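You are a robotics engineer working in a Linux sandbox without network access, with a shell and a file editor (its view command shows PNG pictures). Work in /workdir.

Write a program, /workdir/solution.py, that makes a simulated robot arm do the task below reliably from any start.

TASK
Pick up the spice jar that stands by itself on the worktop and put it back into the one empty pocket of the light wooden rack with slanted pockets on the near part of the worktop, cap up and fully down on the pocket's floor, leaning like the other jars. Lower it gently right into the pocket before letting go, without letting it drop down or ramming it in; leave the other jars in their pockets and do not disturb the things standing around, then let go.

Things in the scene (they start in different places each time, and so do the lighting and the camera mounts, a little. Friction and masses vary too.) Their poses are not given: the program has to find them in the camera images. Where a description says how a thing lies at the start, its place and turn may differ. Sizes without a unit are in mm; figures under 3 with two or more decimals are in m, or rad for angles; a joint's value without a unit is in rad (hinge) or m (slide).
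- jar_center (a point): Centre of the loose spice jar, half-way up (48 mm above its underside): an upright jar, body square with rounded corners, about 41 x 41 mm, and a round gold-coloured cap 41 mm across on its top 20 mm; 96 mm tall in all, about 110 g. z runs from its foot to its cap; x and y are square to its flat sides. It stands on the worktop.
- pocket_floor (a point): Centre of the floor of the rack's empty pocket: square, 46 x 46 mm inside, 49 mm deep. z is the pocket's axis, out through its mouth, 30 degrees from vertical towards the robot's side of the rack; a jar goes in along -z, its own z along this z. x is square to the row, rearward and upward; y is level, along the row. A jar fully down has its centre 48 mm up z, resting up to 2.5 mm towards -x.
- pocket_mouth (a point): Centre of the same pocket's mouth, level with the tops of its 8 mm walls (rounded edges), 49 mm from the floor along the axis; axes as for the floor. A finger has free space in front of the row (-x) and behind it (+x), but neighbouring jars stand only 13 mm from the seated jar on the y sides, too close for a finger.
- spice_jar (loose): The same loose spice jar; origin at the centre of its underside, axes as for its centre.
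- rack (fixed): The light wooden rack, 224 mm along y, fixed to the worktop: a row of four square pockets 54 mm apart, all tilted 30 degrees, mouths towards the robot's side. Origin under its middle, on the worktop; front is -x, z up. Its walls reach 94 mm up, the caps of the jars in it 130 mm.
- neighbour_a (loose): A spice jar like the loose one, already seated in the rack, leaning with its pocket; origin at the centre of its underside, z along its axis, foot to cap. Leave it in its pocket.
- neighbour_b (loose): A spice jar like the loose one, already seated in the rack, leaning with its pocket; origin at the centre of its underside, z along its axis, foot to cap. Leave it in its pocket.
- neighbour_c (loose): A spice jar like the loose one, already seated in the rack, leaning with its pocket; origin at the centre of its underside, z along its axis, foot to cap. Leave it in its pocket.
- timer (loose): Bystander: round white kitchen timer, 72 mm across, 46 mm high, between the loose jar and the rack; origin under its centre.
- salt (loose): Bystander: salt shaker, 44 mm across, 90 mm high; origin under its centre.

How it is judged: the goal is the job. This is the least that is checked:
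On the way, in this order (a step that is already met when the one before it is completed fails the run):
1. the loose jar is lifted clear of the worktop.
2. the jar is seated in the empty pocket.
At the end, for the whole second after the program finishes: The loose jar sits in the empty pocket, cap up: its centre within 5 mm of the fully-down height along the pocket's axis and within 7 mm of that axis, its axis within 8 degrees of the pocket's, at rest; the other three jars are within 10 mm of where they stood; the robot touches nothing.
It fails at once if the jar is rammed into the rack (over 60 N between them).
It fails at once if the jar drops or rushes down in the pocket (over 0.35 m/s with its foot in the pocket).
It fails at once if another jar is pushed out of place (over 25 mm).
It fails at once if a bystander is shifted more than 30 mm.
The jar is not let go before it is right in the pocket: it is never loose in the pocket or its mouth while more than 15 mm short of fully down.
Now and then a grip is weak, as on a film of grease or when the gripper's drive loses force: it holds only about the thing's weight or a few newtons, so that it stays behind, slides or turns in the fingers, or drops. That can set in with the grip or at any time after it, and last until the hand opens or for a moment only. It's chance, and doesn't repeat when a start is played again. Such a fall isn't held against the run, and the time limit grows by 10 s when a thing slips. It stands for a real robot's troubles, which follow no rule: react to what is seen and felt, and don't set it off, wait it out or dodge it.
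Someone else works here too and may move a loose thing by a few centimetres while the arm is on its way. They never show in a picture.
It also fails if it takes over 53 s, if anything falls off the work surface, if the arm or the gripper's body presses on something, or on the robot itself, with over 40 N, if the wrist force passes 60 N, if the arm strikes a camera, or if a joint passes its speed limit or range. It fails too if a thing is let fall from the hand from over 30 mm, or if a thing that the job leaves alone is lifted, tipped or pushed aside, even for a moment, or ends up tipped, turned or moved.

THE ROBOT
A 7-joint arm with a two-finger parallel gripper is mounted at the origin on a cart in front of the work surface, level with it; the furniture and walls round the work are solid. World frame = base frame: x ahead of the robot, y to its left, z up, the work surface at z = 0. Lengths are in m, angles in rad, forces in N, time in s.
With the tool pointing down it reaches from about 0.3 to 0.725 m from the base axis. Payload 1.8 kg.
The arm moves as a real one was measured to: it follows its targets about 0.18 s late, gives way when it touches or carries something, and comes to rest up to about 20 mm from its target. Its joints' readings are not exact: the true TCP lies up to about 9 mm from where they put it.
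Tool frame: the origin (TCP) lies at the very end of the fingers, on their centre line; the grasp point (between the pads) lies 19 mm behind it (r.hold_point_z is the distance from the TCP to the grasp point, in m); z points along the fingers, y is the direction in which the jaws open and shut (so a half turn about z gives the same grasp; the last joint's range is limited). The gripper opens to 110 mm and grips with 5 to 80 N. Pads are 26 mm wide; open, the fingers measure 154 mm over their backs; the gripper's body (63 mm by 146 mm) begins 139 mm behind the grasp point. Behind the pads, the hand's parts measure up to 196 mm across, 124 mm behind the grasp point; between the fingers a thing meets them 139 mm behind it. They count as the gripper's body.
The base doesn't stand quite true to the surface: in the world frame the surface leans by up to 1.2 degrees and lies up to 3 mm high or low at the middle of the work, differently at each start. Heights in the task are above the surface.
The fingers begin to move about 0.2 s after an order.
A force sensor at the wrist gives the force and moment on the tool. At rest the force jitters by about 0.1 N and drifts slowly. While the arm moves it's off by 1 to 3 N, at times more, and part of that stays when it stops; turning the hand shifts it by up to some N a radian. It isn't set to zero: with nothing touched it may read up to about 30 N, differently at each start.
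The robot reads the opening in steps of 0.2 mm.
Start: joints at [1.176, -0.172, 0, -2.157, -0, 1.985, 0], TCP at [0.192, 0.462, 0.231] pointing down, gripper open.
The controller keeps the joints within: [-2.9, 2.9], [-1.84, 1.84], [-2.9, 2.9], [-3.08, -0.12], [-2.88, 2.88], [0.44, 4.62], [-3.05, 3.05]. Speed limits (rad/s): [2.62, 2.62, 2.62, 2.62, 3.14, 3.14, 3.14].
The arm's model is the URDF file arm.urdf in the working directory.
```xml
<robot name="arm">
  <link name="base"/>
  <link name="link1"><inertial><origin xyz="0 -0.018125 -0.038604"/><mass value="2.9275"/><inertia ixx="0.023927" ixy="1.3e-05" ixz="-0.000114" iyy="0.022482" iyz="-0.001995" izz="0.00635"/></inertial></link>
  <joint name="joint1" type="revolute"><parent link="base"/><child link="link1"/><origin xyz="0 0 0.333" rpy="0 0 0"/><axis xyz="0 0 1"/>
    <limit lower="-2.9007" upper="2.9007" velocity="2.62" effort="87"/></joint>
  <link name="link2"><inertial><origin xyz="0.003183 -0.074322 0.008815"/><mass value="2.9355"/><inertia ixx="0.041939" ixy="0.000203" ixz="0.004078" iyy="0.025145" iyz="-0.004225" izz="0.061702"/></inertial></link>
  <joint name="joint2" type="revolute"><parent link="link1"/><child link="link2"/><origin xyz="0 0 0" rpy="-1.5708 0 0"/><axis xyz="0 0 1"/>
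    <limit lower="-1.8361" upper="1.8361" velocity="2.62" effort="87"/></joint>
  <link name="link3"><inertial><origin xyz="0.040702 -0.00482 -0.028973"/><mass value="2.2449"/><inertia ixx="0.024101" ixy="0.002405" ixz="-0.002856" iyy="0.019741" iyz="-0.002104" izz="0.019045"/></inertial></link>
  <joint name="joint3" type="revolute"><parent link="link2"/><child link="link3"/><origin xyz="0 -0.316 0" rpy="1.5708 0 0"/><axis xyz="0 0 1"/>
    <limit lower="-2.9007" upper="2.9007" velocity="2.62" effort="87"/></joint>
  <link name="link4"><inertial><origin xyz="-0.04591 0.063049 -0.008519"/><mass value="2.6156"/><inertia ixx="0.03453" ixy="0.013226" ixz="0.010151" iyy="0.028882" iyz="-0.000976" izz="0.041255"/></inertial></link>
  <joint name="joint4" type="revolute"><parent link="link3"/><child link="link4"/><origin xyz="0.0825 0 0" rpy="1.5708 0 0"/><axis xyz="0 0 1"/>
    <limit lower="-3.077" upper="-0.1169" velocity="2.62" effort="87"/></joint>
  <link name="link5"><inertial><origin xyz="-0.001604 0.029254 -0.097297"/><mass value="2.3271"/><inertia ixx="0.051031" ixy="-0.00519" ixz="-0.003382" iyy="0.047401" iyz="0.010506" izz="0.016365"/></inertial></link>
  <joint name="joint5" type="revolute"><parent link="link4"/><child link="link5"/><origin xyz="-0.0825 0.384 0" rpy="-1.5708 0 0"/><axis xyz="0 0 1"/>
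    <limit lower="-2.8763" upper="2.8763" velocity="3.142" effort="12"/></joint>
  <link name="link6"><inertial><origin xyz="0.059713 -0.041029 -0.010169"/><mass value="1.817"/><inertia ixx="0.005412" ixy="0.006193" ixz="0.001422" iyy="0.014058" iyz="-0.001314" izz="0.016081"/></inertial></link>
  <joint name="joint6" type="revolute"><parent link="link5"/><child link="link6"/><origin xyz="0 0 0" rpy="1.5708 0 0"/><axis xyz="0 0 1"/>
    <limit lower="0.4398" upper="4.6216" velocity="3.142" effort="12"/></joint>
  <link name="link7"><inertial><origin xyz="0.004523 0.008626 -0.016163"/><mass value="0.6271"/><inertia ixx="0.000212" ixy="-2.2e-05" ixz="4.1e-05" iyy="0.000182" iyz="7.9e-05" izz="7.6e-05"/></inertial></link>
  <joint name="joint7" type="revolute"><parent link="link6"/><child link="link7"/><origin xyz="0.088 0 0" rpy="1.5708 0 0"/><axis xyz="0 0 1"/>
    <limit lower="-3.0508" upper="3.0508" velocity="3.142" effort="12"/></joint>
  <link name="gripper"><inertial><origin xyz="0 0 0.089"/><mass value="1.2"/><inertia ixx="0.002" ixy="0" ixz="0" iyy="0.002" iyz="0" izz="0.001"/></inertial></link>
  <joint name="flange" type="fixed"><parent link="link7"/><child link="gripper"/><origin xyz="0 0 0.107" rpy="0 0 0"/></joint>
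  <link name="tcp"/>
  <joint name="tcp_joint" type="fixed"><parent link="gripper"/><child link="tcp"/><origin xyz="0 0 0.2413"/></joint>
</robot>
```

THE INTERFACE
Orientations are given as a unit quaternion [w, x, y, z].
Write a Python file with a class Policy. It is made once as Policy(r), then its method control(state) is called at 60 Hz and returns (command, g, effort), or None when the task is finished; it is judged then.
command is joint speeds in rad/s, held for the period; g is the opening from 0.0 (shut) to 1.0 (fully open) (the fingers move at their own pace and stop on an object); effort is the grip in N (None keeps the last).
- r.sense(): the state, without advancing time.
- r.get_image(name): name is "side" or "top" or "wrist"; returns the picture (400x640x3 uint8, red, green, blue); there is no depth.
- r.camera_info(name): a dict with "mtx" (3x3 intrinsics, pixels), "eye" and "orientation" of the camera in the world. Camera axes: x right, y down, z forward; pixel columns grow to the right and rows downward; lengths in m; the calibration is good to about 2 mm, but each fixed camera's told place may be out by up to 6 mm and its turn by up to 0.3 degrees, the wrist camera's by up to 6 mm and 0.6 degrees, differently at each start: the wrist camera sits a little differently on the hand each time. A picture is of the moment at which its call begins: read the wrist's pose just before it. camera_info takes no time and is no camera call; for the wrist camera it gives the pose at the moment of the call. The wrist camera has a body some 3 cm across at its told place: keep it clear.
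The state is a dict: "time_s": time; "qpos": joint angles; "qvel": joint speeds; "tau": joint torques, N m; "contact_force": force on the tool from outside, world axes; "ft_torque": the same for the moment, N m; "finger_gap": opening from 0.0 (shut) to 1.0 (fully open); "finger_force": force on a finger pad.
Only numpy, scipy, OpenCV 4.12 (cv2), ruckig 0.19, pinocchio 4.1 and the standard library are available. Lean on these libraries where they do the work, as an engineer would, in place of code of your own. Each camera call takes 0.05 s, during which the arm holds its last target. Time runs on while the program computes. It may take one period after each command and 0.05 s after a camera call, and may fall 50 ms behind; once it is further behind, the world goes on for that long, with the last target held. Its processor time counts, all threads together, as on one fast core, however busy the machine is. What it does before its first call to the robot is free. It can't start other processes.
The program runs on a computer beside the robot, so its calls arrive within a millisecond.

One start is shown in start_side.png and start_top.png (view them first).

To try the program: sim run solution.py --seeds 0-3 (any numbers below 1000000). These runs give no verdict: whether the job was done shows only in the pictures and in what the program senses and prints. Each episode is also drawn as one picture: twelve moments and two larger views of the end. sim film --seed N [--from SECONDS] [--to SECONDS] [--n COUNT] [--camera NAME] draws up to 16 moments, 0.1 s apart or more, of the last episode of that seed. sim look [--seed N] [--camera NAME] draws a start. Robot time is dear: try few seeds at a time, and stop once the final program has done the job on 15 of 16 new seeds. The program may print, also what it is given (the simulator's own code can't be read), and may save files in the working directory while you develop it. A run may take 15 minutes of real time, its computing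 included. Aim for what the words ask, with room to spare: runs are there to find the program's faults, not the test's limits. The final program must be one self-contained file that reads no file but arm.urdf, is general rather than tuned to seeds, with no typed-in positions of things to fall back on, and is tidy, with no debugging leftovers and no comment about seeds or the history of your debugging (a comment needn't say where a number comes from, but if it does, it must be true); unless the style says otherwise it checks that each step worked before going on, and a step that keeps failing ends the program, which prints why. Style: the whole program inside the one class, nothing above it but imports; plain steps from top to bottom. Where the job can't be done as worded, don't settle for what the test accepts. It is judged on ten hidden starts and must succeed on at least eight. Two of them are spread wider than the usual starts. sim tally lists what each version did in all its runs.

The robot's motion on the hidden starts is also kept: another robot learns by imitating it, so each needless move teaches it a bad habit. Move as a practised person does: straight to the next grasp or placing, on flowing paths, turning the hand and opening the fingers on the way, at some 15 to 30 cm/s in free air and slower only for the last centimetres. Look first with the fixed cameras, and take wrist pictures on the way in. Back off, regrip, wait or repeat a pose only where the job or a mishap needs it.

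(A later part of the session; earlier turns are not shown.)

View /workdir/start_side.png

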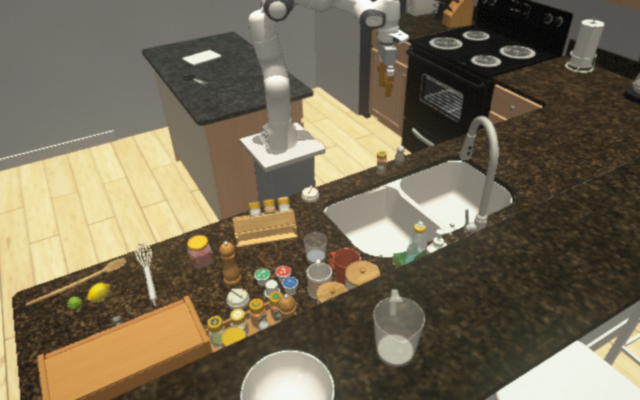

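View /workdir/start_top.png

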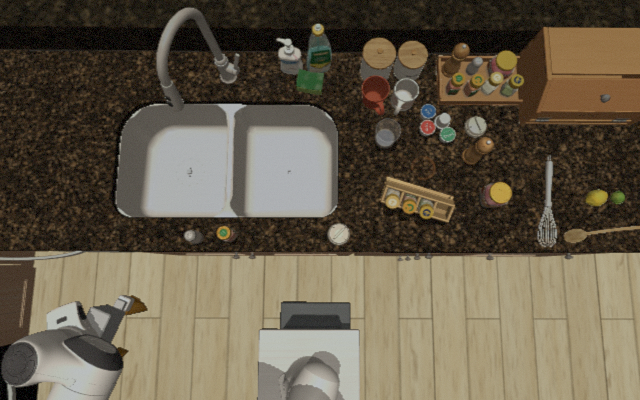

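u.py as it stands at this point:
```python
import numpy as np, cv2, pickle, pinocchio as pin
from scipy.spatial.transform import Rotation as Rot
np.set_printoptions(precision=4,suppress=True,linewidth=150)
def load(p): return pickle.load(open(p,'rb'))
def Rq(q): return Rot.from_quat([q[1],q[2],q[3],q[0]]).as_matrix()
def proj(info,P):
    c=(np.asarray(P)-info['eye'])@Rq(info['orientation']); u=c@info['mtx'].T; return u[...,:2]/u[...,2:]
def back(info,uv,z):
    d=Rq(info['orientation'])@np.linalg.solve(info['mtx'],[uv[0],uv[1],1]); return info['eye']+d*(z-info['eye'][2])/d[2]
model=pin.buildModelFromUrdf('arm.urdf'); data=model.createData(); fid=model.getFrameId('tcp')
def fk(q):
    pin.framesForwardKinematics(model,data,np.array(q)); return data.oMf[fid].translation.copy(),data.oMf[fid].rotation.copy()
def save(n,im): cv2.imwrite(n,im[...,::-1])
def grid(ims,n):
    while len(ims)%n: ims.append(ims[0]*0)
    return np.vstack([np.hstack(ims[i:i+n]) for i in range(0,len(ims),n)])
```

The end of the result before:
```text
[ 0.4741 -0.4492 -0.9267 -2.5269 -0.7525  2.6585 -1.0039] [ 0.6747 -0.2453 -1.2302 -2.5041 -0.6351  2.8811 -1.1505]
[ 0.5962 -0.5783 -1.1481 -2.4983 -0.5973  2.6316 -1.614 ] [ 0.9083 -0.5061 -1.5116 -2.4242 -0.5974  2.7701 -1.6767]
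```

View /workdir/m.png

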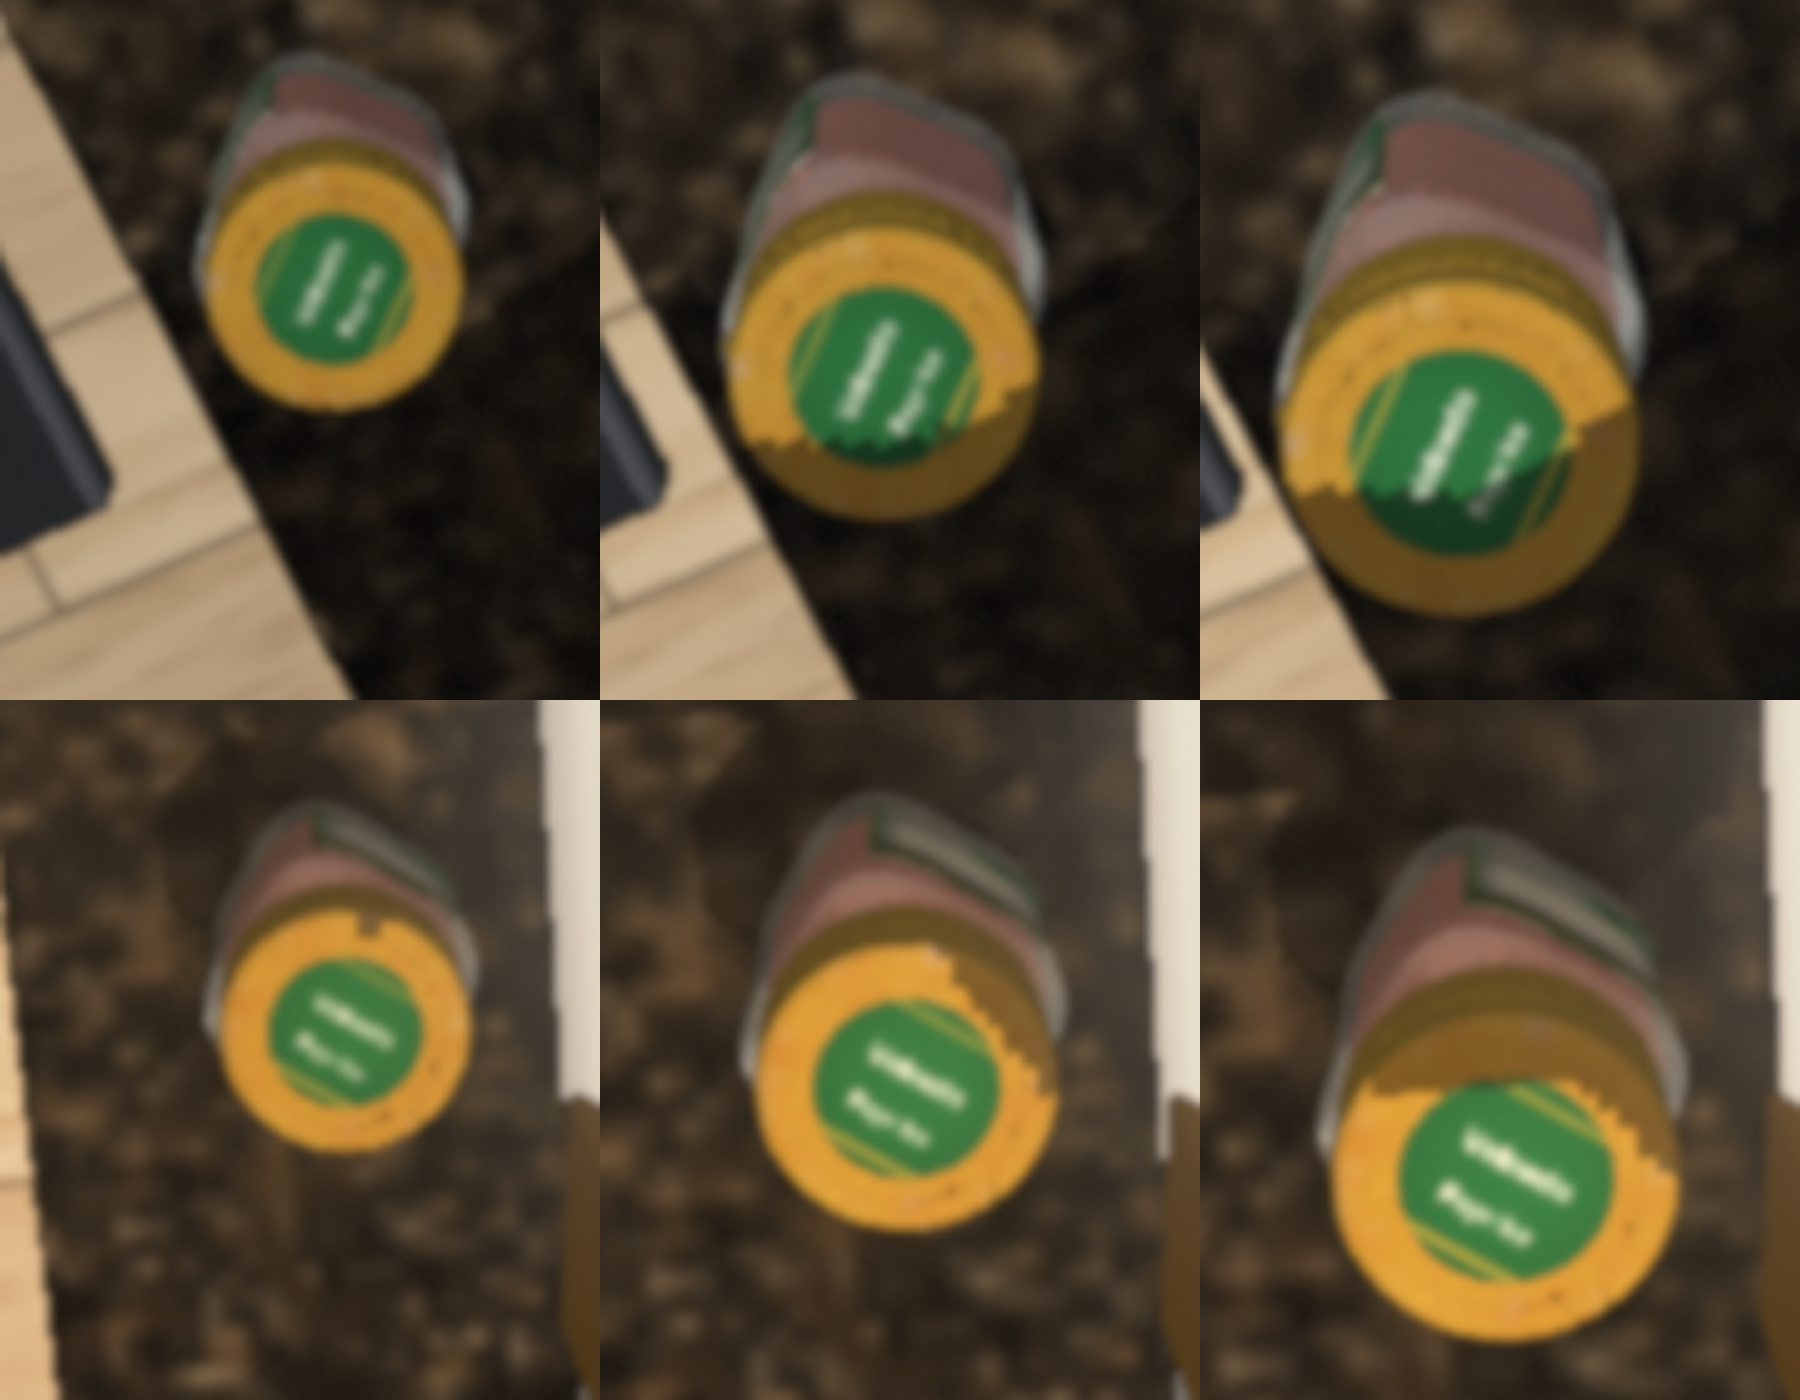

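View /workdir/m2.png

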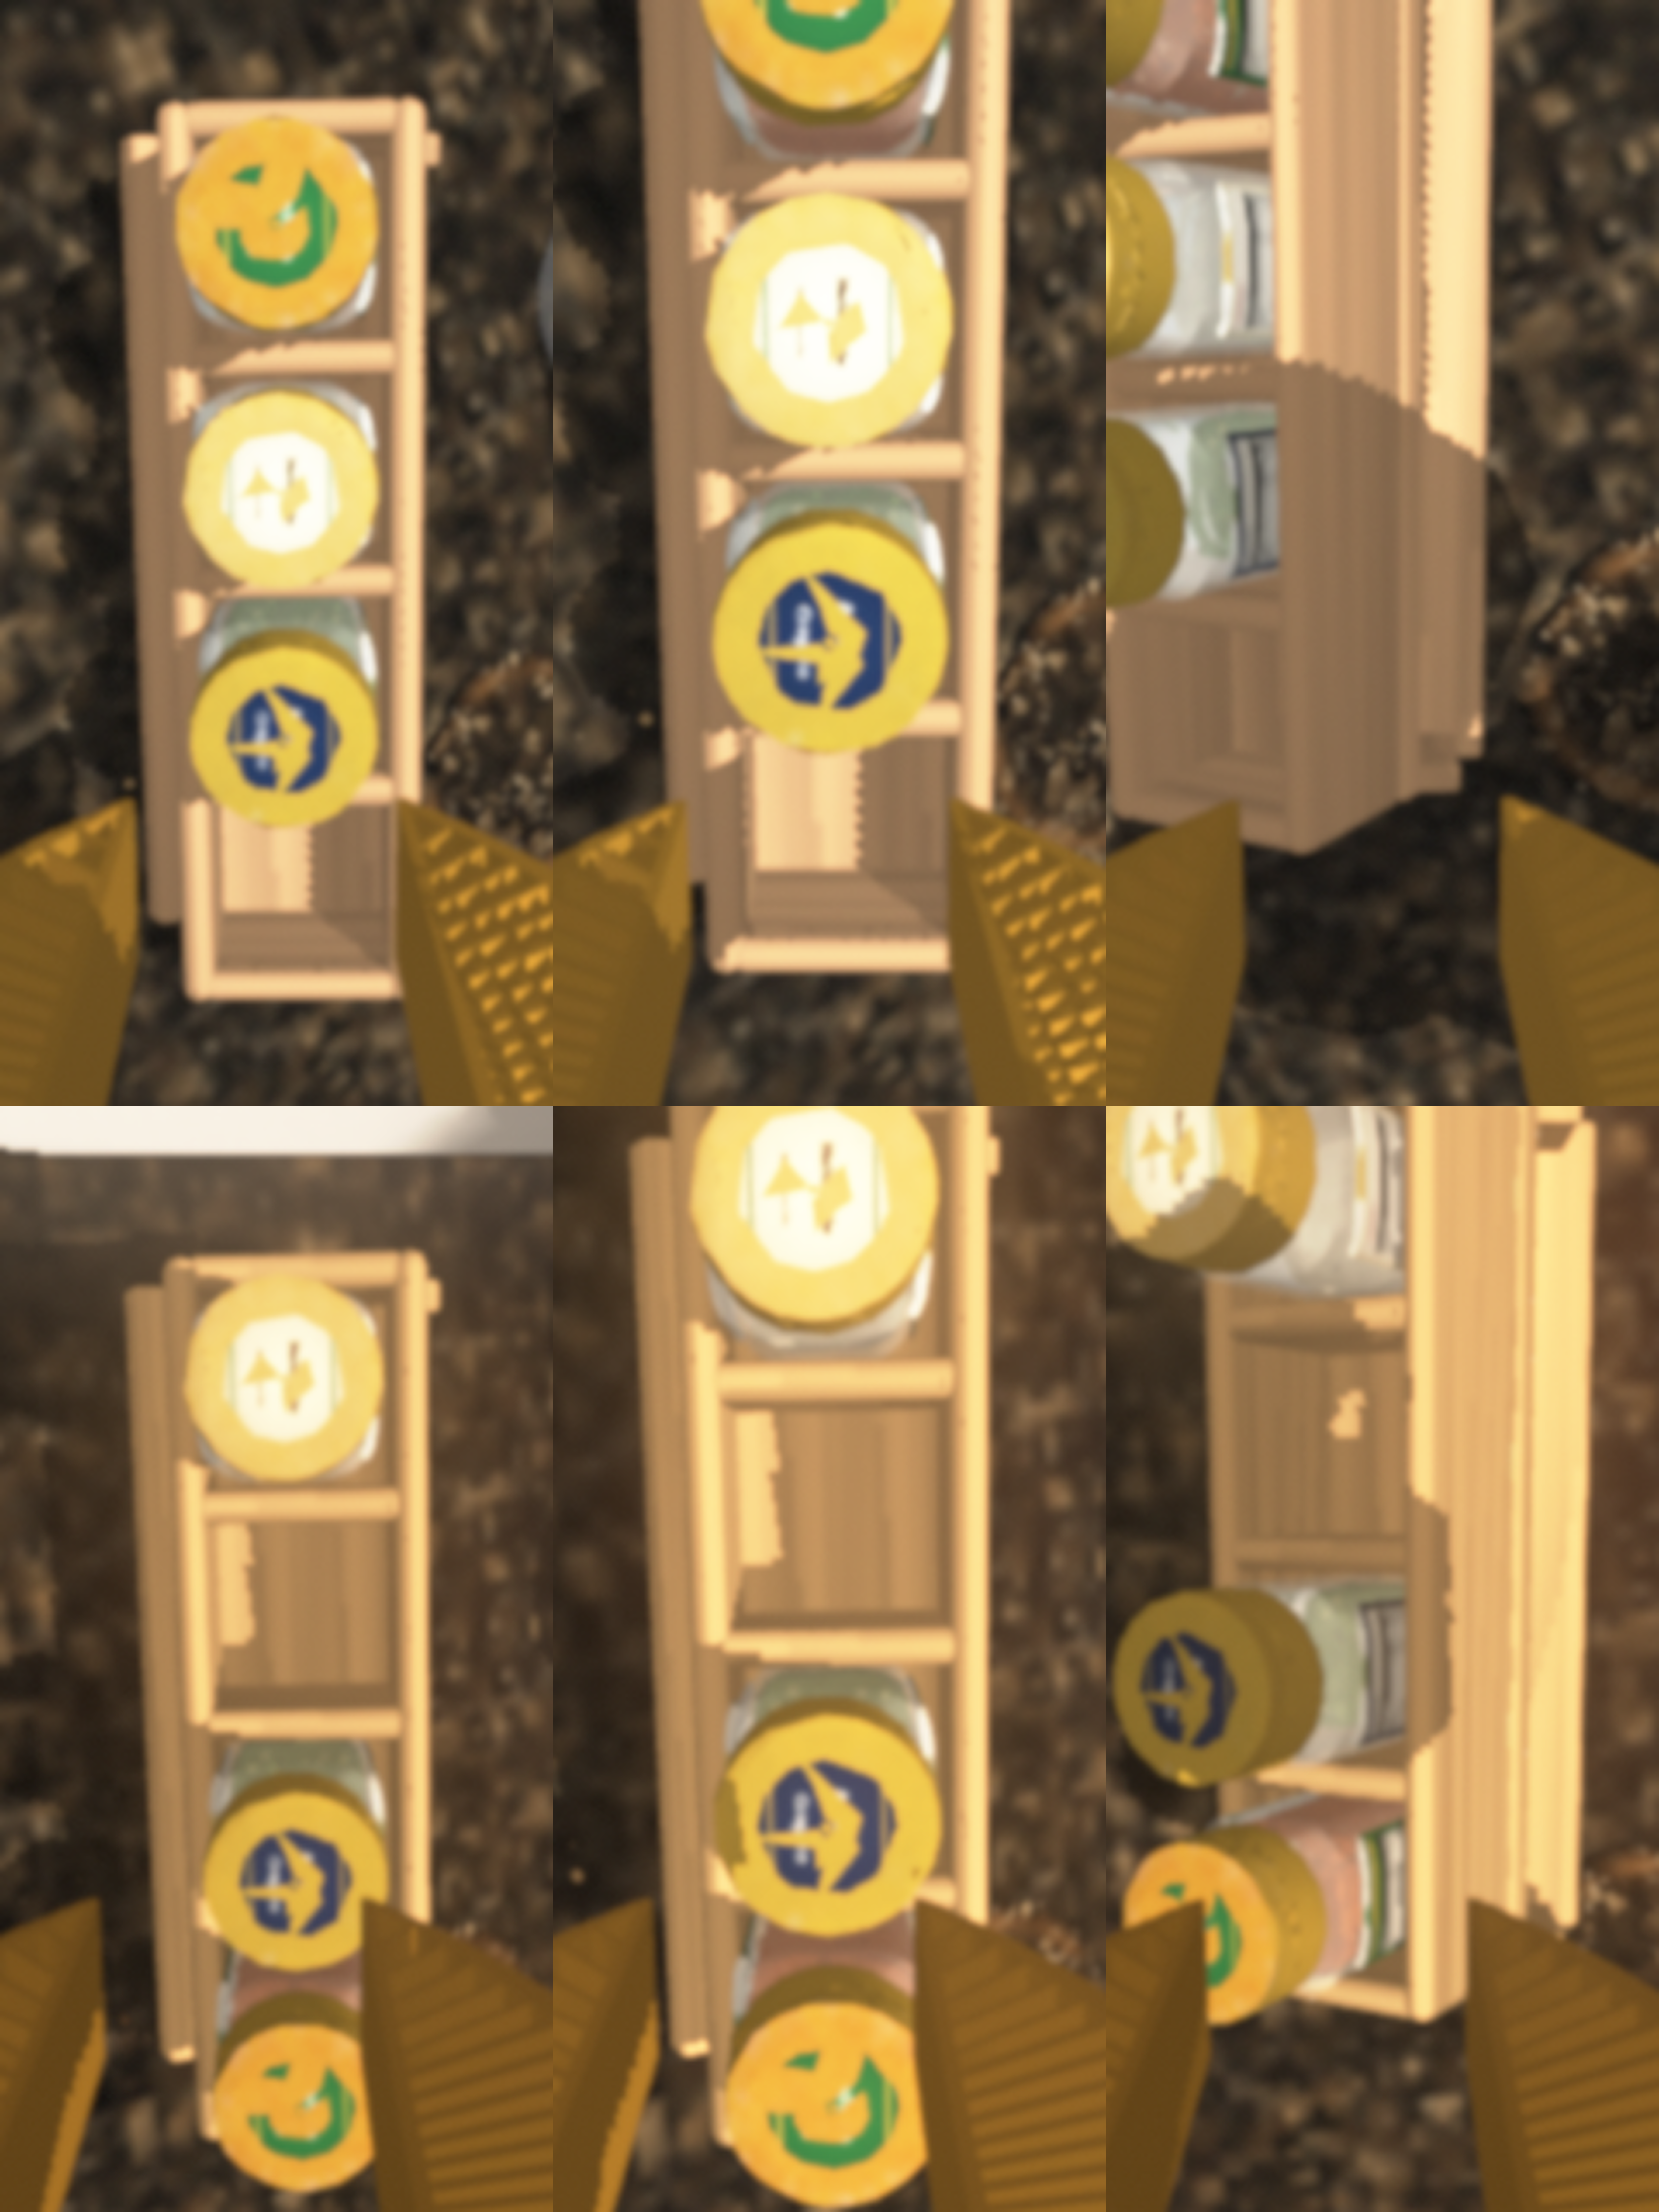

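```bash
cd /workdir; cat > t1.py <<'E'
from u import *
from scipy.signal import savgol_filter as sg
for f in('114','98'):
    log,pics=load(f'd/p1_{f}.pkl')
    t=np.array([l[0]['time_s'] for l in log]); q=np.array([l[0]['qpos'] for l in log]); c=np.array([l[1] for l in log]); v=np.array([l[0]['qvel'] for l in log]); tau=np.array([l[0]['tau'] for l in log])
    g=np.array([pin.computeGeneralizedGravity(model,data,x).copy() for x in q])
    a=sg(v,7,2,deriv=1,delta=1/60,axis=0)
    print('noise',q[150:165].std(0)*1e3)
    for j in range(7):
        best=None
        for d in range(0,8):
            e=np.roll(c[:,j],d)-q[:,j]; m=np.abs(v[:,j])>.02; m[:10]=0
            A=np.c_[v[:,j],np.sign(v[:,j]),a[:,j],np.ones(len(t))][m]
            x=np.linalg.lstsq(A,e[m],rcond=None)[0]; r=(A@x-e[m]).std()
            if best is None or r<best[0]: best=(r,d,x)
        e=np.roll(c[:,j],best[1])-q[:,j]
        k=np.linalg.lstsq(np.c_[e,v[:,j],np.ones(len(t))][10:],(tau-g)[10:,j],rcond=None)[0]
        print(j,'%.4f'%best[0],best[1],best[2],k)
E
python3 t1.py
```

```bash
cd /workdir; python3 -c "
from u import *
o=[]
for f in('114','98'):
    log,pics=load(f'd/p1_{f}.pkl')
    o.append(cv2.resize(pics[11][3][70:330,260:460],None,fx=4,fy=4,interpolation=cv2.INTER_CUBIC))
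save('m.png',grid(o,2))
"
```

View /workdir/m.png

```text
noise [0.0138 0.0097 0.0126 0.0527 0.0088 0.0097 0.0114]
0 0.0095 6 [0.1249 0.0079 0.0027 0.0039] [61.7596 -7.8125 -0.47  ]
1 0.0081 7 [ 0.1734  0.0109  0.0088 -0.0076] [60.1566 -9.3294 -0.8884]
2 0.0089 3 [0.1364 0.0146 0.0107 0.0045] [51.3323 -7.162  -0.3151]
3 0.0129 7 [ 0.1302  0.0144  0.002  -0.0015] [48.0856 -6.3893  0.8367]
4 0.0059 4 [0.1384 0.0186 0.0047 0.0064] [39.6209 -5.3184 -0.1978]
5 0.0071 7 [ 0.0907  0.0212 -0.0005 -0.003 ] [34.0599 -3.0561  0.209 ]
6 0.0073 6 [ 0.0968  0.0163  0.0028 -0.0034] [13.1008 -1.1315  0.0258]
noise [0.0097 0.0083 0.0103 0.0527 0.0096 0.0116 0.0235]
0 0.0132 5 [0.144  0.0055 0.0051 0.001 ] [40.1658 -4.8977  0.1237]
1 0.0113 6 [ 0.1939  0.0116  0.0114 -0.0008] [55.5417 -8.8207 -0.2394]
2 0.0092 7 [0.0963 0.0056 0.0015 0.0031] [54.103  -5.0838  0.3084]
3 0.0121 7 [ 0.1224  0.0134  0.0022 -0.001 ] [44.1041 -5.2077  0.886 ]
4 0.0044 4 [0.1343 0.0191 0.0061 0.0035] [37.7067 -4.6464 -0.1481]
5 0.0065 7 [ 0.0933  0.0199  0.0006 -0.0044] [35.9441 -3.3497  0.2505]
6 0.0061 3 [ 0.14    0.0176  0.0098 -0.0021] [11.2824 -1.364   0.014 ]
```

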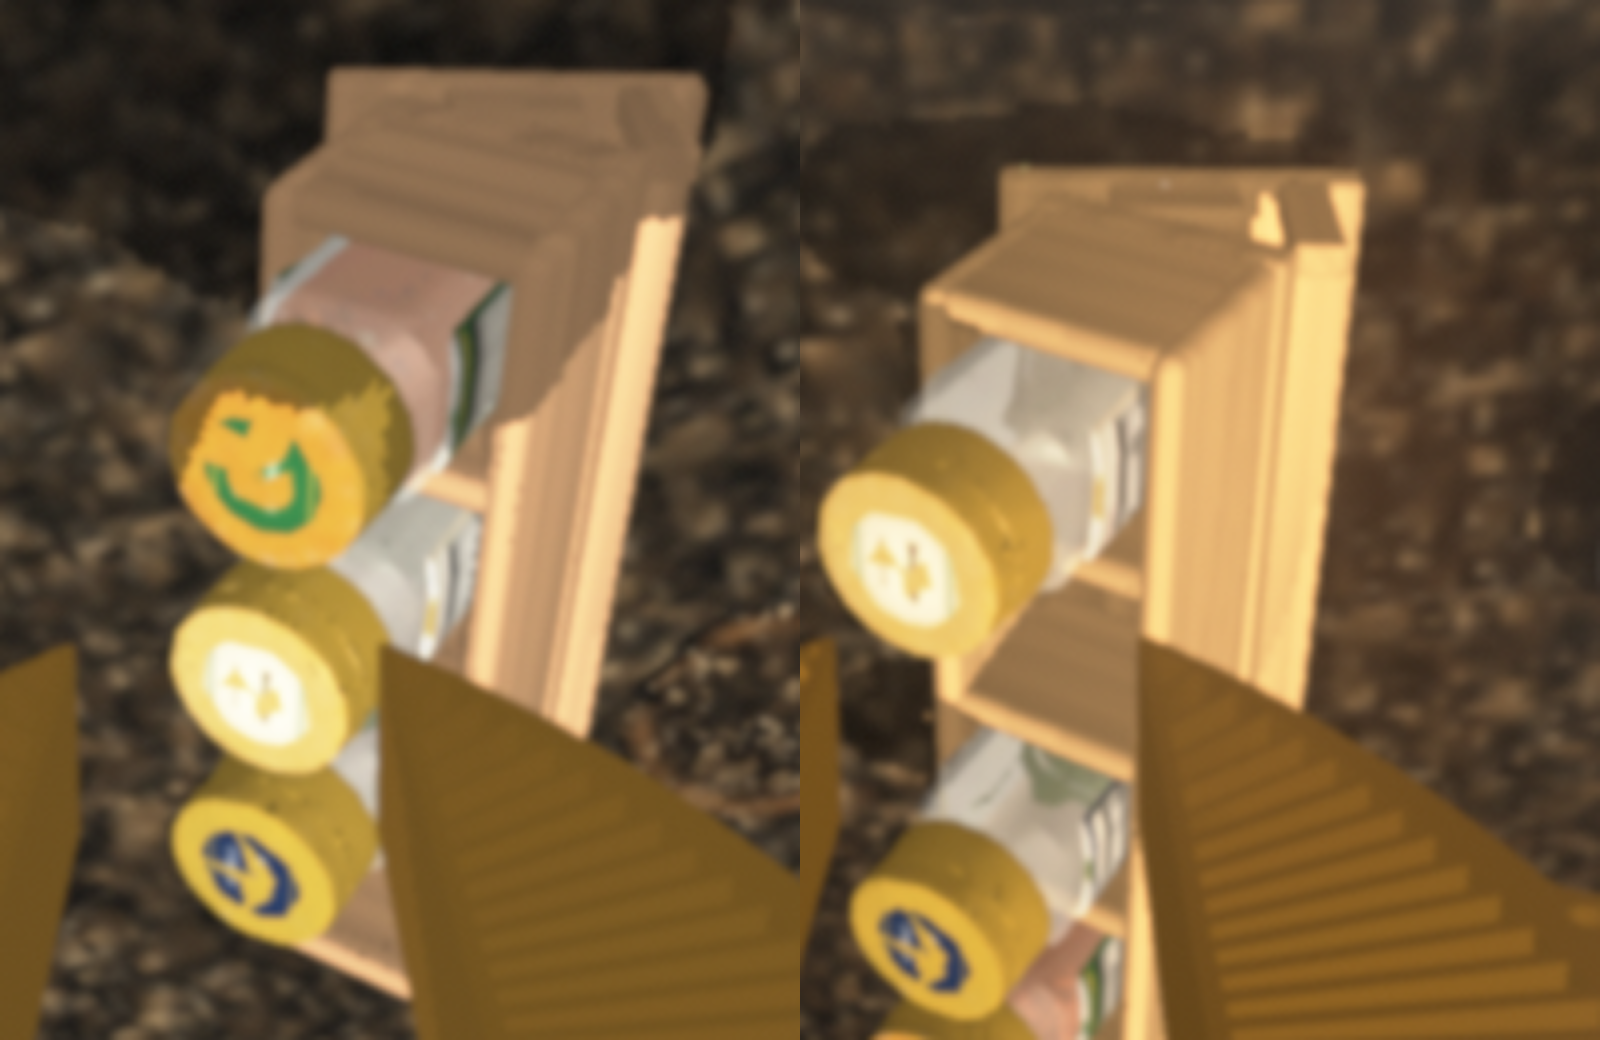

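```bash
cd /workdir; cat > t2.py <<'E'
from u import *
from scipy.signal import savgol_filter as sg
for f in('114','98'):
    log,pics=load(f'd/p1_{f}.pkl')
    t=np.array([l[0]['time_s'] for l in log]); q=np.array([l[0]['qpos'] for l in log]); c=np.array([l[1] for l in log]); v=np.array([l[0]['qvel'] for l in log]); tau=np.array([l[0]['tau'] for l in log])
    a=sg(v,5,2,deriv=1,delta=1/60,axis=0)
    g=np.array([pin.computeGeneralizedGravity(model,data,x).copy() for x in q])
    dyn=np.array([pin.rnea(model,data,*x).copy() for x in zip(q,v,a)])
    for d in (1,2,3,4,5):
      for fr in ('gripper',):
        e=np.roll(c,d,0)-q; A=[];b=[]
        for k in range(10,len(t)):
            J=pin.computeFrameJacobian(model,data,q[k],model.getFrameId(fr),pin.LOCAL_WORLD_ALIGNED)
            A.append(np.c_[np.diag(e[k]),-np.diag(v[k]),J[:3].T@J[:3]@e[k],J[3:].T@J[3:]@e[k],-J[:3].T@J[:3]@v[k],-J[3:].T@J[3:]@v[k],np.eye(7)]); b.append(tau[k]-g[k])
        A=np.vstack(A);b=np.hstack(b);x=np.linalg.lstsq(A,b,rcond=None)[0]
        print(d,fr,(A@x-b).std().round(3),x[:18].round(1))
    for j in range(7):
        m=np.abs(v[:,j])>.02
        A=np.c_[np.sign(v[:,j]),v[:,j],a[:,j],np.ones(len(t))][m]; b=(tau-dyn)[m,j];x=np.linalg.lstsq(A,b,rcond=None)[0];print(j,x,(A@x-b).std())
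E
python3 t2.py
```

```text
1 gripper 0.383 [ 12.6  17.5  28.8  19.2  26.1  21.8   6.6   1.4   3.2   4.2   5.1   4.2   3.4   0.9 231.8   6.3  41.    1.4]
2 gripper 0.324 [ 16.8  20.   33.4  21.4  29.7  24.    7.5   2.1   3.9   4.8   5.4   4.5   3.5   1.  267.4   7.8  42.1   1.5]
3 gripper 0.257 [ 22.8  23.1  38.4  23.3  32.9  25.6   8.4   3.1   4.7   5.3   5.5   4.6   3.4   1.1 306.8   9.5  42.4   1.5]
4 gripper 0.182 [ 30.5  27.   43.5  24.8  35.   26.3   9.    4.2   5.7   5.7   5.5   4.4   3.1   1.1 348.3  11.6  41.6   1.5]
5 gripper 0.116 [ 38.5  31.4  47.6  25.6  35.8  26.1   9.2   5.    6.7   5.8   5.3   3.9   2.7   1.  388.5  14.   39.3   1.6]
0 [ 0.6279 -0.1794  0.1444 -0.4309] 0.3180544581265375
1 [ 0.9303  0.1097  0.0921 -1.2508] 0.18484231494614684
2 [ 0.9292 -0.7558  0.083  -0.1816] 0.47222096727541973
3 [ 0.7901 -0.0403  0.1321  0.7831] 0.1728220572620092
4 [ 0.8855 -0.0138  0.0549  0.0056] 0.10870946823440167
5 [ 0.7116 -0.008   0.0102  0.1025] 0.1658281274099819
6 [ 0.3371 -0.0072  0.0362  0.0033] 0.011109469843320568
1 gripper 0.345 [ 23.1  17.1  18.9  17.7  28.8  19.2   7.5   4.3   2.6   3.1   4.5   4.    2.7   1.2 227.   12.2  34.5   2.5]
2 gripper 0.303 [ 27.5  19.5  24.6  20.2  31.   21.8   8.3   4.9   3.5   3.9   4.9   4.1   2.9   1.3 254.1  12.7  35.    2.4]
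3 gripper 0.259 [ 32.8  22.3  31.8  22.4  32.9  24.1   9.    5.5   4.3   4.7   5.2   4.1   3.    1.3 284.6  13.1  35.    2.3]
4 gripper 0.22 [ 38.5  25.3  40.   24.   34.2  25.9   9.4   6.    5.2   5.4   5.3   3.8   2.9   1.2 318.3  13.6  34.5   2.2]
5 gripper 0.197 [ 43.7  28.3  47.7  24.4  35.   26.8   9.7   6.2   6.    5.8   5.2   3.4   2.6   1.1 355.   14.2  33.2   2.1]
0 [0.6819 0.2536 0.1913 0.0359] 0.1923786691681722
1 [ 0.7549  0.7884  0.1059 -0.305 ] 0.6139953546614865
2 [ 0.9496 -0.4049  0.1103  0.4915] 0.253831857162277
3 [ 0.738  -0.1122  0.1171  0.9234] 0.11669372452006983
4 [ 0.8764 -0.0424  0.059   0.0175] 0.08234750500129762
5 [ 0.7972 -0.1309  0.001   0.1174] 0.17883766974539048
6 [ 0.3365 -0.0049  0.0346  0.0002] 0.021567004321464956
```

```bash
cd /workdir; cat > t3.py <<'E'
from u import *
R0=np.array([[0,1,0],[1,0,0],[0,0,-1.]])
def ik(q,p,R,k,w3):
    W=np.ones(7); W[2]=w3
    for _ in range(2):
        a,A=fk(q); J=pin.computeFrameJacobian(model,data,q,fid,pin.LOCAL_WORLD_ALIGNED)
        Ji=(W[:,None]*J.T)@np.linalg.inv((J*W)@J.T+1e-6*np.eye(6))
        q=q+Ji@np.r_[p-a,pin.log3(R@A.T)]
    return q,np.linalg.svd(J)[1][-1]
for k,w3 in((0,1),(0,.3),(0,.05)):
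  print(w3)
  for x,y,yaw in[(.45,-.45,-14),(.44,-.45,0),(.5,-.15,-25),(.5,-.15,0),(.63,-.17,-25),(.6,-.35,0),(.48,-.3,-30),(.55,-.45,5),(.45,-.2,-35)]:
    q=np.array([1.176,-.172,0,-2.157,0,1.985,0]);p0,_=fk(q)
    Rp=Rot.from_euler('ZY',[yaw,-30],True).as_matrix();m=np.array([x,y,.08])
    wp=[np.r_[p0,-22.6,0],np.r_[.45,.1,.2,-15,0],np.r_[.45,.1,.056,-15,0],np.r_[.45,.1,.14,-15,0],np.r_[m+Rp[:,2]*.13,yaw,-30],np.r_[m+Rp[:,2]*.007,yaw,-30]]
    sm=1
    for a,b in zip(wp,wp[1:]):
        q0=q
        for u in np.linspace(0,1,60):
            w=a+u*(b-a); q,s=ik(q,w[:3],Rot.from_euler('ZY',w[3:],True).as_matrix()@R0,k,w3); sm=min(sm,s)
    print(x,y,yaw,q.round(2),(q-q0).round(2),round(sm,3))
E
python3 t3.py
```

```text
1
0.45 -0.45 -14 [ 0.87 -0.73 -1.84 -2.33 -0.93  2.79 -1.66] [ 0.47  0.1  -0.49  0.1  -0.14  0.28  0.12] 0.129
0.44 -0.45 0 [ 0.8  -0.94 -1.77 -2.25 -0.89  2.58 -2.02] [ 0.32  0.03 -0.35  0.04 -0.15  0.26  0.1 ] 0.129
0.5 -0.15 -25 [ 0.19 -0.16 -0.64 -2.72 -1.27  3.06 -0.36] [-0.07  0.63 -0.08  0.16 -0.35  0.52  0.35] 0.059
0.5 -0.15 0 [ 0.75 -0.34 -1.34 -2.77 -0.85  3.11 -1.38] [ 0.42  0.59 -0.44  0.08 -0.01  0.57  0.07] 0.068
0.63 -0.17 -25 [ 0.37  0.2  -0.61 -2.43 -0.12  3.11 -1.22] [-0.11  0.49  0.12  0.09  0.63  0.38 -0.44] 0.053
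0.6 -0.35 0 [ 1.41 -0.64 -2.05 -2.17 -0.6   2.83 -1.86] [ 0.56 -0.05 -0.54  0.11 -0.12  0.22  0.1 ] 0.113
0.48 -0.3 -30 [ 0.59 -0.08 -1.3  -2.68 -0.71  3.18 -1.06] [ 0.43  0.63 -0.48  0.09  0.25  0.57 -0.11] 0.024
0.55 -0.45 5 [ 1.21 -0.88 -1.95 -1.99 -0.67  2.6  -2.14] [ 0.33 -0.08 -0.32  0.07 -0.13  0.2   0.08] 0.129
0.45 -0.2 -35 [ 0.09 -0.27 -0.66 -2.79 -1.38  2.97 -0.22] [-0.06  0.65 -0.13  0.15 -0.44  0.54  0.4 ] 0.069
0.3
0.45 -0.45 -14 [ 0.12  0.28 -0.99 -2.29  1.21  2.61 -3.15] [ 0.15  0.6  -0.06  0.18  1.   -0.06 -0.68] 0.057
0.44 -0.45 0 [ 0.03  0.34 -1.01 -2.21  1.17  2.38 -3.38] [ 0.02  0.53  0.04  0.1   0.71 -0.06 -0.43] 0.07
0.5 -0.15 -25 [-0.21 -0.14 -0.24 -2.74 -1.15  3.12 -0.45] [-0.23  0.58  0.08  0.17 -0.49  0.45  0.44] 0.043
0.5 -0.15 0 [ 0.56 -0.26 -0.95 -2.84  0.12  3.17 -2.11] [ 0.52  0.49 -0.37  0.07  0.45  0.47 -0.32] 0.047
0.63 -0.17 -25 [ 0.08  0.17 -0.37 -2.42 -0.44  3.09 -0.97] [-0.04  0.41 -0.    0.13  0.1   0.3  -0.04] 0.074
0.6 -0.35 0 [ 0.04  0.37 -0.66 -2.11  1.12  2.6  -3.04] [-0.01  0.4   0.07  0.17  0.53  0.02 -0.34] 0.109
0.48 -0.3 -30 [ 0.07 -0.05 -0.67 -2.73 -0.11  3.21 -1.54] [ 0.25  0.52 -0.19  0.09  0.44  0.43 -0.3 ] 0.018
0.55 -0.45 5 [-0.16  0.49 -0.72 -1.94  1.13  2.35 -3.25] [-0.01  0.31  0.07  0.09  0.34  0.06 -0.17] 0.114
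0.45 -0.2 -35 [-0.34 -0.22 -0.23 -2.81 -1.25  3.07 -0.31] [-0.26  0.62  0.08  0.16 -0.54  0.51  0.47] 0.047
0.05
0.45 -0.45 -14 [-0.67  0.15 -0.17 -2.32  0.97  2.77 -3.02] [ 0.12  0.34  0.01  0.13  0.37  0.18 -0.27] 0.131
0.44 -0.45 0 [-0.76  0.19 -0.18 -2.25  0.91  2.57 -3.25] [ 0.12  0.27  0.01  0.05  0.26  0.2  -0.17] 0.184
0.5 -0.15 -25 [-0.41 -0.14 -0.03 -2.76 -1.07  3.14 -0.51] [-0.23  0.56  0.05  0.18 -0.71  0.41  0.59] 0.035
0.5 -0.15 0 [-0.02 -0.15 -0.2  -2.74  1.08  3.05 -2.85] [ 0.27  0.52 -0.05  0.17  0.81  0.35 -0.63] 0.048
0.63 -0.17 -25 [-0.23  0.17 -0.08 -2.39 -0.66  3.06 -0.8 ] [-0.08  0.4  -0.01  0.16 -0.28  0.24  0.24] 0.073
0.6 -0.35 0 [-0.45  0.29 -0.13 -2.13  0.89  2.74 -2.92] [ 0.09  0.32  0.01  0.13  0.27  0.16 -0.19] 0.153
0.48 -0.3 -30 [-0.34 -0.04 -0.15 -2.71  0.38  3.2  -1.92] [ 0.14  0.49 -0.04  0.12  0.47  0.37 -0.36] 0.019
0.55 -0.45 5 [-0.67  0.38 -0.15 -1.97  0.85  2.52 -3.12] [ 0.1   0.25  0.01  0.08  0.18  0.17 -0.11] 0.182
0.45 -0.2 -35 [-0.54 -0.22 -0.02 -2.83 -1.15  3.11 -0.38] [-0.27  0.61  0.05  0.17 -0.74  0.46  0.6 ] 0.039
```

```bash
cd /workdir; cat > t3.py <<'E'
from u import *
R0=np.array([[0,1,0],[1,0,0],[0,0,-1.]])
def Jf(q): return pin.computeFrameJacobian(model,data,q,fid,pin.LOCAL_WORLD_ALIGNED)
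def swivel(q):
    pin.forwardKinematics(model,data,q); e=data.oMi[4].translation; w=data.oMi[6].translation
    return (w[0]*e[1]-w[1]*e[0])/np.hypot(w[0],w[1])
def ik(q,p,R,sw):
    for _ in range(3):
        a,A=fk(q); J=Jf(q)
        s=swivel(q); g=np.array([(swivel(q+1e-4*e)-s)/1e-4 for e in np.eye(7)])
        Ja=np.vstack([J,g])
        q=q+np.linalg.solve(Ja.T@Ja+1e-5*np.eye(7),Ja.T@np.r_[p-a,pin.log3(R@A.T),sw-s])
    return q,np.linalg.svd(Ja)[1][-1]
for sw in(-.1,-.15,-.2,.15):
  print(sw)
  for x,y,yaw in[(.45,-.45,-14),(.44,-.45,0),(.5,-.15,-25),(.5,-.15,0),(.63,-.17,-25),(.6,-.35,0),(.48,-.3,-30),(.55,-.45,5),(.45,-.2,-35),(.6,-.13,-30)]:
    q=np.array([1.176,-.172,0,-2.157,0,1.985,0]);p0,_=fk(q)
    Rp=Rot.from_euler('ZY',[yaw,-30],True).as_matrix();m=np.array([x,y,.08])
    wp=[np.r_[p0,-22.6,0,0],np.r_[.45,.1,.2,-15,0,sw*.5],np.r_[.45,.1,.056,-15,0,sw*.6],np.r_[.45,.1,.14,-15,0,sw*.6],np.r_[m+Rp[:,2]*.13,yaw,-30,sw],np.r_[m+Rp[:,2]*.007,yaw,-30,sw]]
    sm=1;vm=0
    for a,b in zip(wp,wp[1:]):
        q0=q
        for u in np.linspace(0,1,60):
            w=a+u*(b-a); qq=q; q,s=ik(q,w[:3],Rot.from_euler('ZY',w[3:5],True).as_matrix()@R0,w[5]); sm=min(sm,s); vm=max(vm,abs(q-qq).max()*60)
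    print(x,y,yaw,q.round(2),(q-q0).round(2),round(sm,3),round(vm,1))
E
python3 t3.py
```

```text
-0.1
0.45 -0.45 -14 [ 1.07 -0.38 -1.97 -2.4   0.    2.96 -2.33] [ 1.   -0.01 -0.93  0.08 -0.06  0.28  0.04] 0.036 3.4
0.44 -0.45 0 [ 1.08 -0.4  -2.01 -2.31  0.22  2.77 -2.78] [ 0.82 -0.05 -0.73  0.02  0.03  0.28 -0.02] 0.036 3.6
0.5 -0.15 -25 [ 0.77 -0.34 -1.21 -2.69 -1.48  2.86 -0.25] [ 0.66  0.39 -0.8   0.21 -0.72  0.23  0.57] 0.036 1.8
0.5 -0.15 0 [ 0.73 -0.33 -1.31 -2.78 -0.79  3.12 -1.42] [ 0.8   0.39 -0.89  0.13 -0.68  0.4   0.52] 0.025 2.1
0.63 -0.17 -25 [ 1.72 -0.4  -2.02 -2.3  -1.32  2.77 -0.37] [ 0.97 -0.02 -1.04  0.2  -0.39  0.13  0.29] 0.036 1.6
0.6 -0.35 0 [ 1.59 -0.48 -2.2  -2.2  -0.13  2.9  -2.21] [ 0.78 -0.13 -0.73  0.1  -0.11  0.22  0.08] 0.036 2.3
0.48 -0.3 -30 [ 0.85 -0.33 -1.6  -2.58 -1.36  2.96 -0.58] [ 0.97  0.26 -1.06  0.23 -0.74  0.21  0.61] 0.036 2.5
0.55 -0.45 5 [ 1.5  -0.55 -2.27 -2.03  0.05  2.7  -2.61] [ 0.51 -0.15 -0.44  0.05 -0.03  0.22  0.02] 0.036 3.2
0.45 -0.2 -35 [ 0.42 -0.38 -0.99 -2.78 -1.49  2.83 -0.18] [ 0.47  0.48 -0.65  0.19 -0.75  0.28  0.58] 0.036 2.3
0.6 -0.13 -30 [ 1.59 -0.36 -1.81 -2.4  -1.38  2.69 -0.14] [ 0.92  0.08 -1.03  0.17 -0.39  0.15  0.28] 0.036 1.6
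-0.15
0.45 -0.45 -14 [ 0.92 -0.58 -1.89 -2.36 -0.64  2.89 -1.85] [ 0.68 -0.05 -0.67  0.11 -0.34  0.23  0.26] 0.036 3.3
0.44 -0.45 0 [ 0.92 -0.59 -1.88 -2.31 -0.27  2.76 -2.43] [ 0.56 -0.06 -0.51  0.03 -0.15  0.27  0.11] 0.036 3.4
0.5 -0.15 -25 [ 0.9  -0.51 -1.32 -2.69 -1.57  2.7  -0.23] [ 0.6   0.29 -0.73  0.19 -0.61  0.18  0.45] 0.036 1.7
0.5 -0.15 0 [ 0.85 -0.5  -1.48 -2.71 -1.23  2.97 -1.1 ] [ 0.77  0.27 -0.85  0.19 -0.82  0.29  0.64] 0.036 1.9
0.63 -0.17 -25 [ 1.58 -0.59 -1.84 -2.29 -1.47  2.6  -0.32] [ 0.63 -0.04 -0.69  0.18 -0.35  0.1   0.22] 0.036 1.6
0.6 -0.35 0 [ 1.38 -0.68 -2.02 -2.16 -0.7   2.81 -1.8 ] [ 0.53 -0.13 -0.51  0.13 -0.3   0.17  0.22] 0.036 1.9
0.48 -0.3 -30 [ 0.84 -0.51 -1.58 -2.56 -1.49  2.8  -0.53] [ 0.76  0.16 -0.83  0.21 -0.62  0.15  0.48] 0.036 2.4
0.55 -0.45 5 [ 1.29 -0.75 -2.05 -2.01 -0.43  2.66 -2.29] [ 0.39 -0.14 -0.34  0.06 -0.17  0.2   0.11] 0.036 2.7
0.45 -0.2 -35 [ 0.61 -0.53 -1.17 -2.78 -1.57  2.67 -0.17] [ 0.49  0.37 -0.66  0.17 -0.65  0.23  0.47] 0.036 2.2
0.6 -0.13 -30 [ 1.52 -0.54 -1.7  -2.39 -1.51  2.52 -0.11] [ 0.61  0.03 -0.72  0.15 -0.35  0.13  0.22] 0.036 1.6
-0.2
0.45 -0.45 -14 [ 0.84 -0.82 -1.8  -2.31 -1.06  2.72 -1.58] [ 0.48 -0.09 -0.47  0.13 -0.4   0.15  0.28] 0.036 2.9
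0.44 -0.45 0 [ 0.83 -0.83 -1.8  -2.27 -0.74  2.65 -2.11] [ 0.4  -0.08 -0.38  0.05 -0.27  0.21  0.19] 0.036 3.1
0.5 -0.15 -25 [ 0.97 -0.7  -1.38 -2.69 -1.64  2.52 -0.24] [ 0.49  0.2  -0.63  0.16 -0.52  0.15  0.34] 0.036 1.8
0.5 -0.15 0 [ 0.89 -0.69 -1.51 -2.69 -1.42  2.8  -1.  ] [ 0.64  0.17 -0.7   0.18 -0.71  0.2   0.54] 0.036 1.8
0.63 -0.17 -25 [ 1.51 -0.8  -1.72 -2.29 -1.6   2.4  -0.31] [ 0.42 -0.07 -0.49  0.17 -0.31  0.08  0.15] 0.036 1.8
0.6 -0.35 0 [ 1.26 -0.93 -1.86 -2.11 -1.1   2.62 -1.56] [ 0.38 -0.15 -0.35  0.14 -0.33  0.1   0.21] 0.036 1.8
0.48 -0.3 -30 [ 0.84 -0.71 -1.56 -2.56 -1.59  2.62 -0.52] [ 0.57  0.09 -0.64  0.19 -0.51  0.11  0.36] 0.036 2.1
0.55 -0.45 5 [ 1.16 -1.03 -1.85 -1.96 -0.91  2.49 -2.  ] [ 0.28 -0.16 -0.24  0.08 -0.26  0.13  0.15] 0.036 2.4
0.45 -0.2 -35 [ 0.72 -0.7  -1.27 -2.78 -1.64  2.5  -0.18] [ 0.43  0.28 -0.61  0.15 -0.56  0.19  0.36] 0.036 1.9
0.6 -0.13 -30 [ 1.49 -0.75 -1.63 -2.39 -1.62  2.34 -0.11] [ 0.4  -0.01 -0.53  0.14 -0.32  0.11  0.15] 0.036 1.8
0.15
0.45 -0.45 -14 [-2.73 -0.58  1.79 -2.27  1.46  2.33 -3.23] [-0.45 -0.04  0.6   0.11  0.27  0.14 -0.13] 0.036 3.1
0.44 -0.45 0 [-2.88 -0.6   1.82 -2.2   1.39  2.14 -3.45] [-0.29 -0.06  0.47  0.04  0.22  0.17 -0.08] 0.036 3.7
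0.5 -0.15 -25 [-1.44 -0.5   1.43 -2.7   1.45  2.9  -2.42] [-0.74  0.29  0.82  0.22  0.82  0.23 -0.65] 0.036 2.6
0.5 -0.15 0 [-1.54 -0.51  1.29 -2.68  1.55  2.58 -3.09] [-0.52  0.26  0.69  0.15  0.51  0.19 -0.35] 0.036 2.6
0.63 -0.17 -25 [-2.04 -0.6   1.91 -2.31  1.28  2.81 -2.24] [-0.7  -0.06  0.72  0.2   0.46  0.11 -0.34] 0.036 2.6
0.6 -0.35 0 [-2.66 -0.67  1.94 -2.08  1.45  2.29 -3.15] [-0.36 -0.12  0.47  0.12  0.23  0.12 -0.09] 0.036 2.6
0.48 -0.3 -30 [-1.97 -0.51  1.56 -2.56  1.52  2.76 -2.72] [-0.73  0.16  0.81  0.2   0.57  0.14 -0.44] 0.036 2.6
0.55 -0.45 5 [-2.98 -0.76  1.98 -1.92  1.42  2.08 -3.33] [-0.18 -0.13  0.31  0.07  0.18  0.14 -0.05] 0.036 3.4
0.45 -0.2 -35 [-1.38 -0.5   1.32 -2.79  1.41  2.95 -2.3 ] [-0.68  0.4   0.79  0.21  0.92  0.31 -0.72] 0.036 2.6
0.6 -0.13 -30 [-1.83 -0.55  1.82 -2.43  1.12  2.9  -1.96] [-0.78  0.01  0.81  0.19  0.55  0.17 -0.43] 0.036 2.6
```

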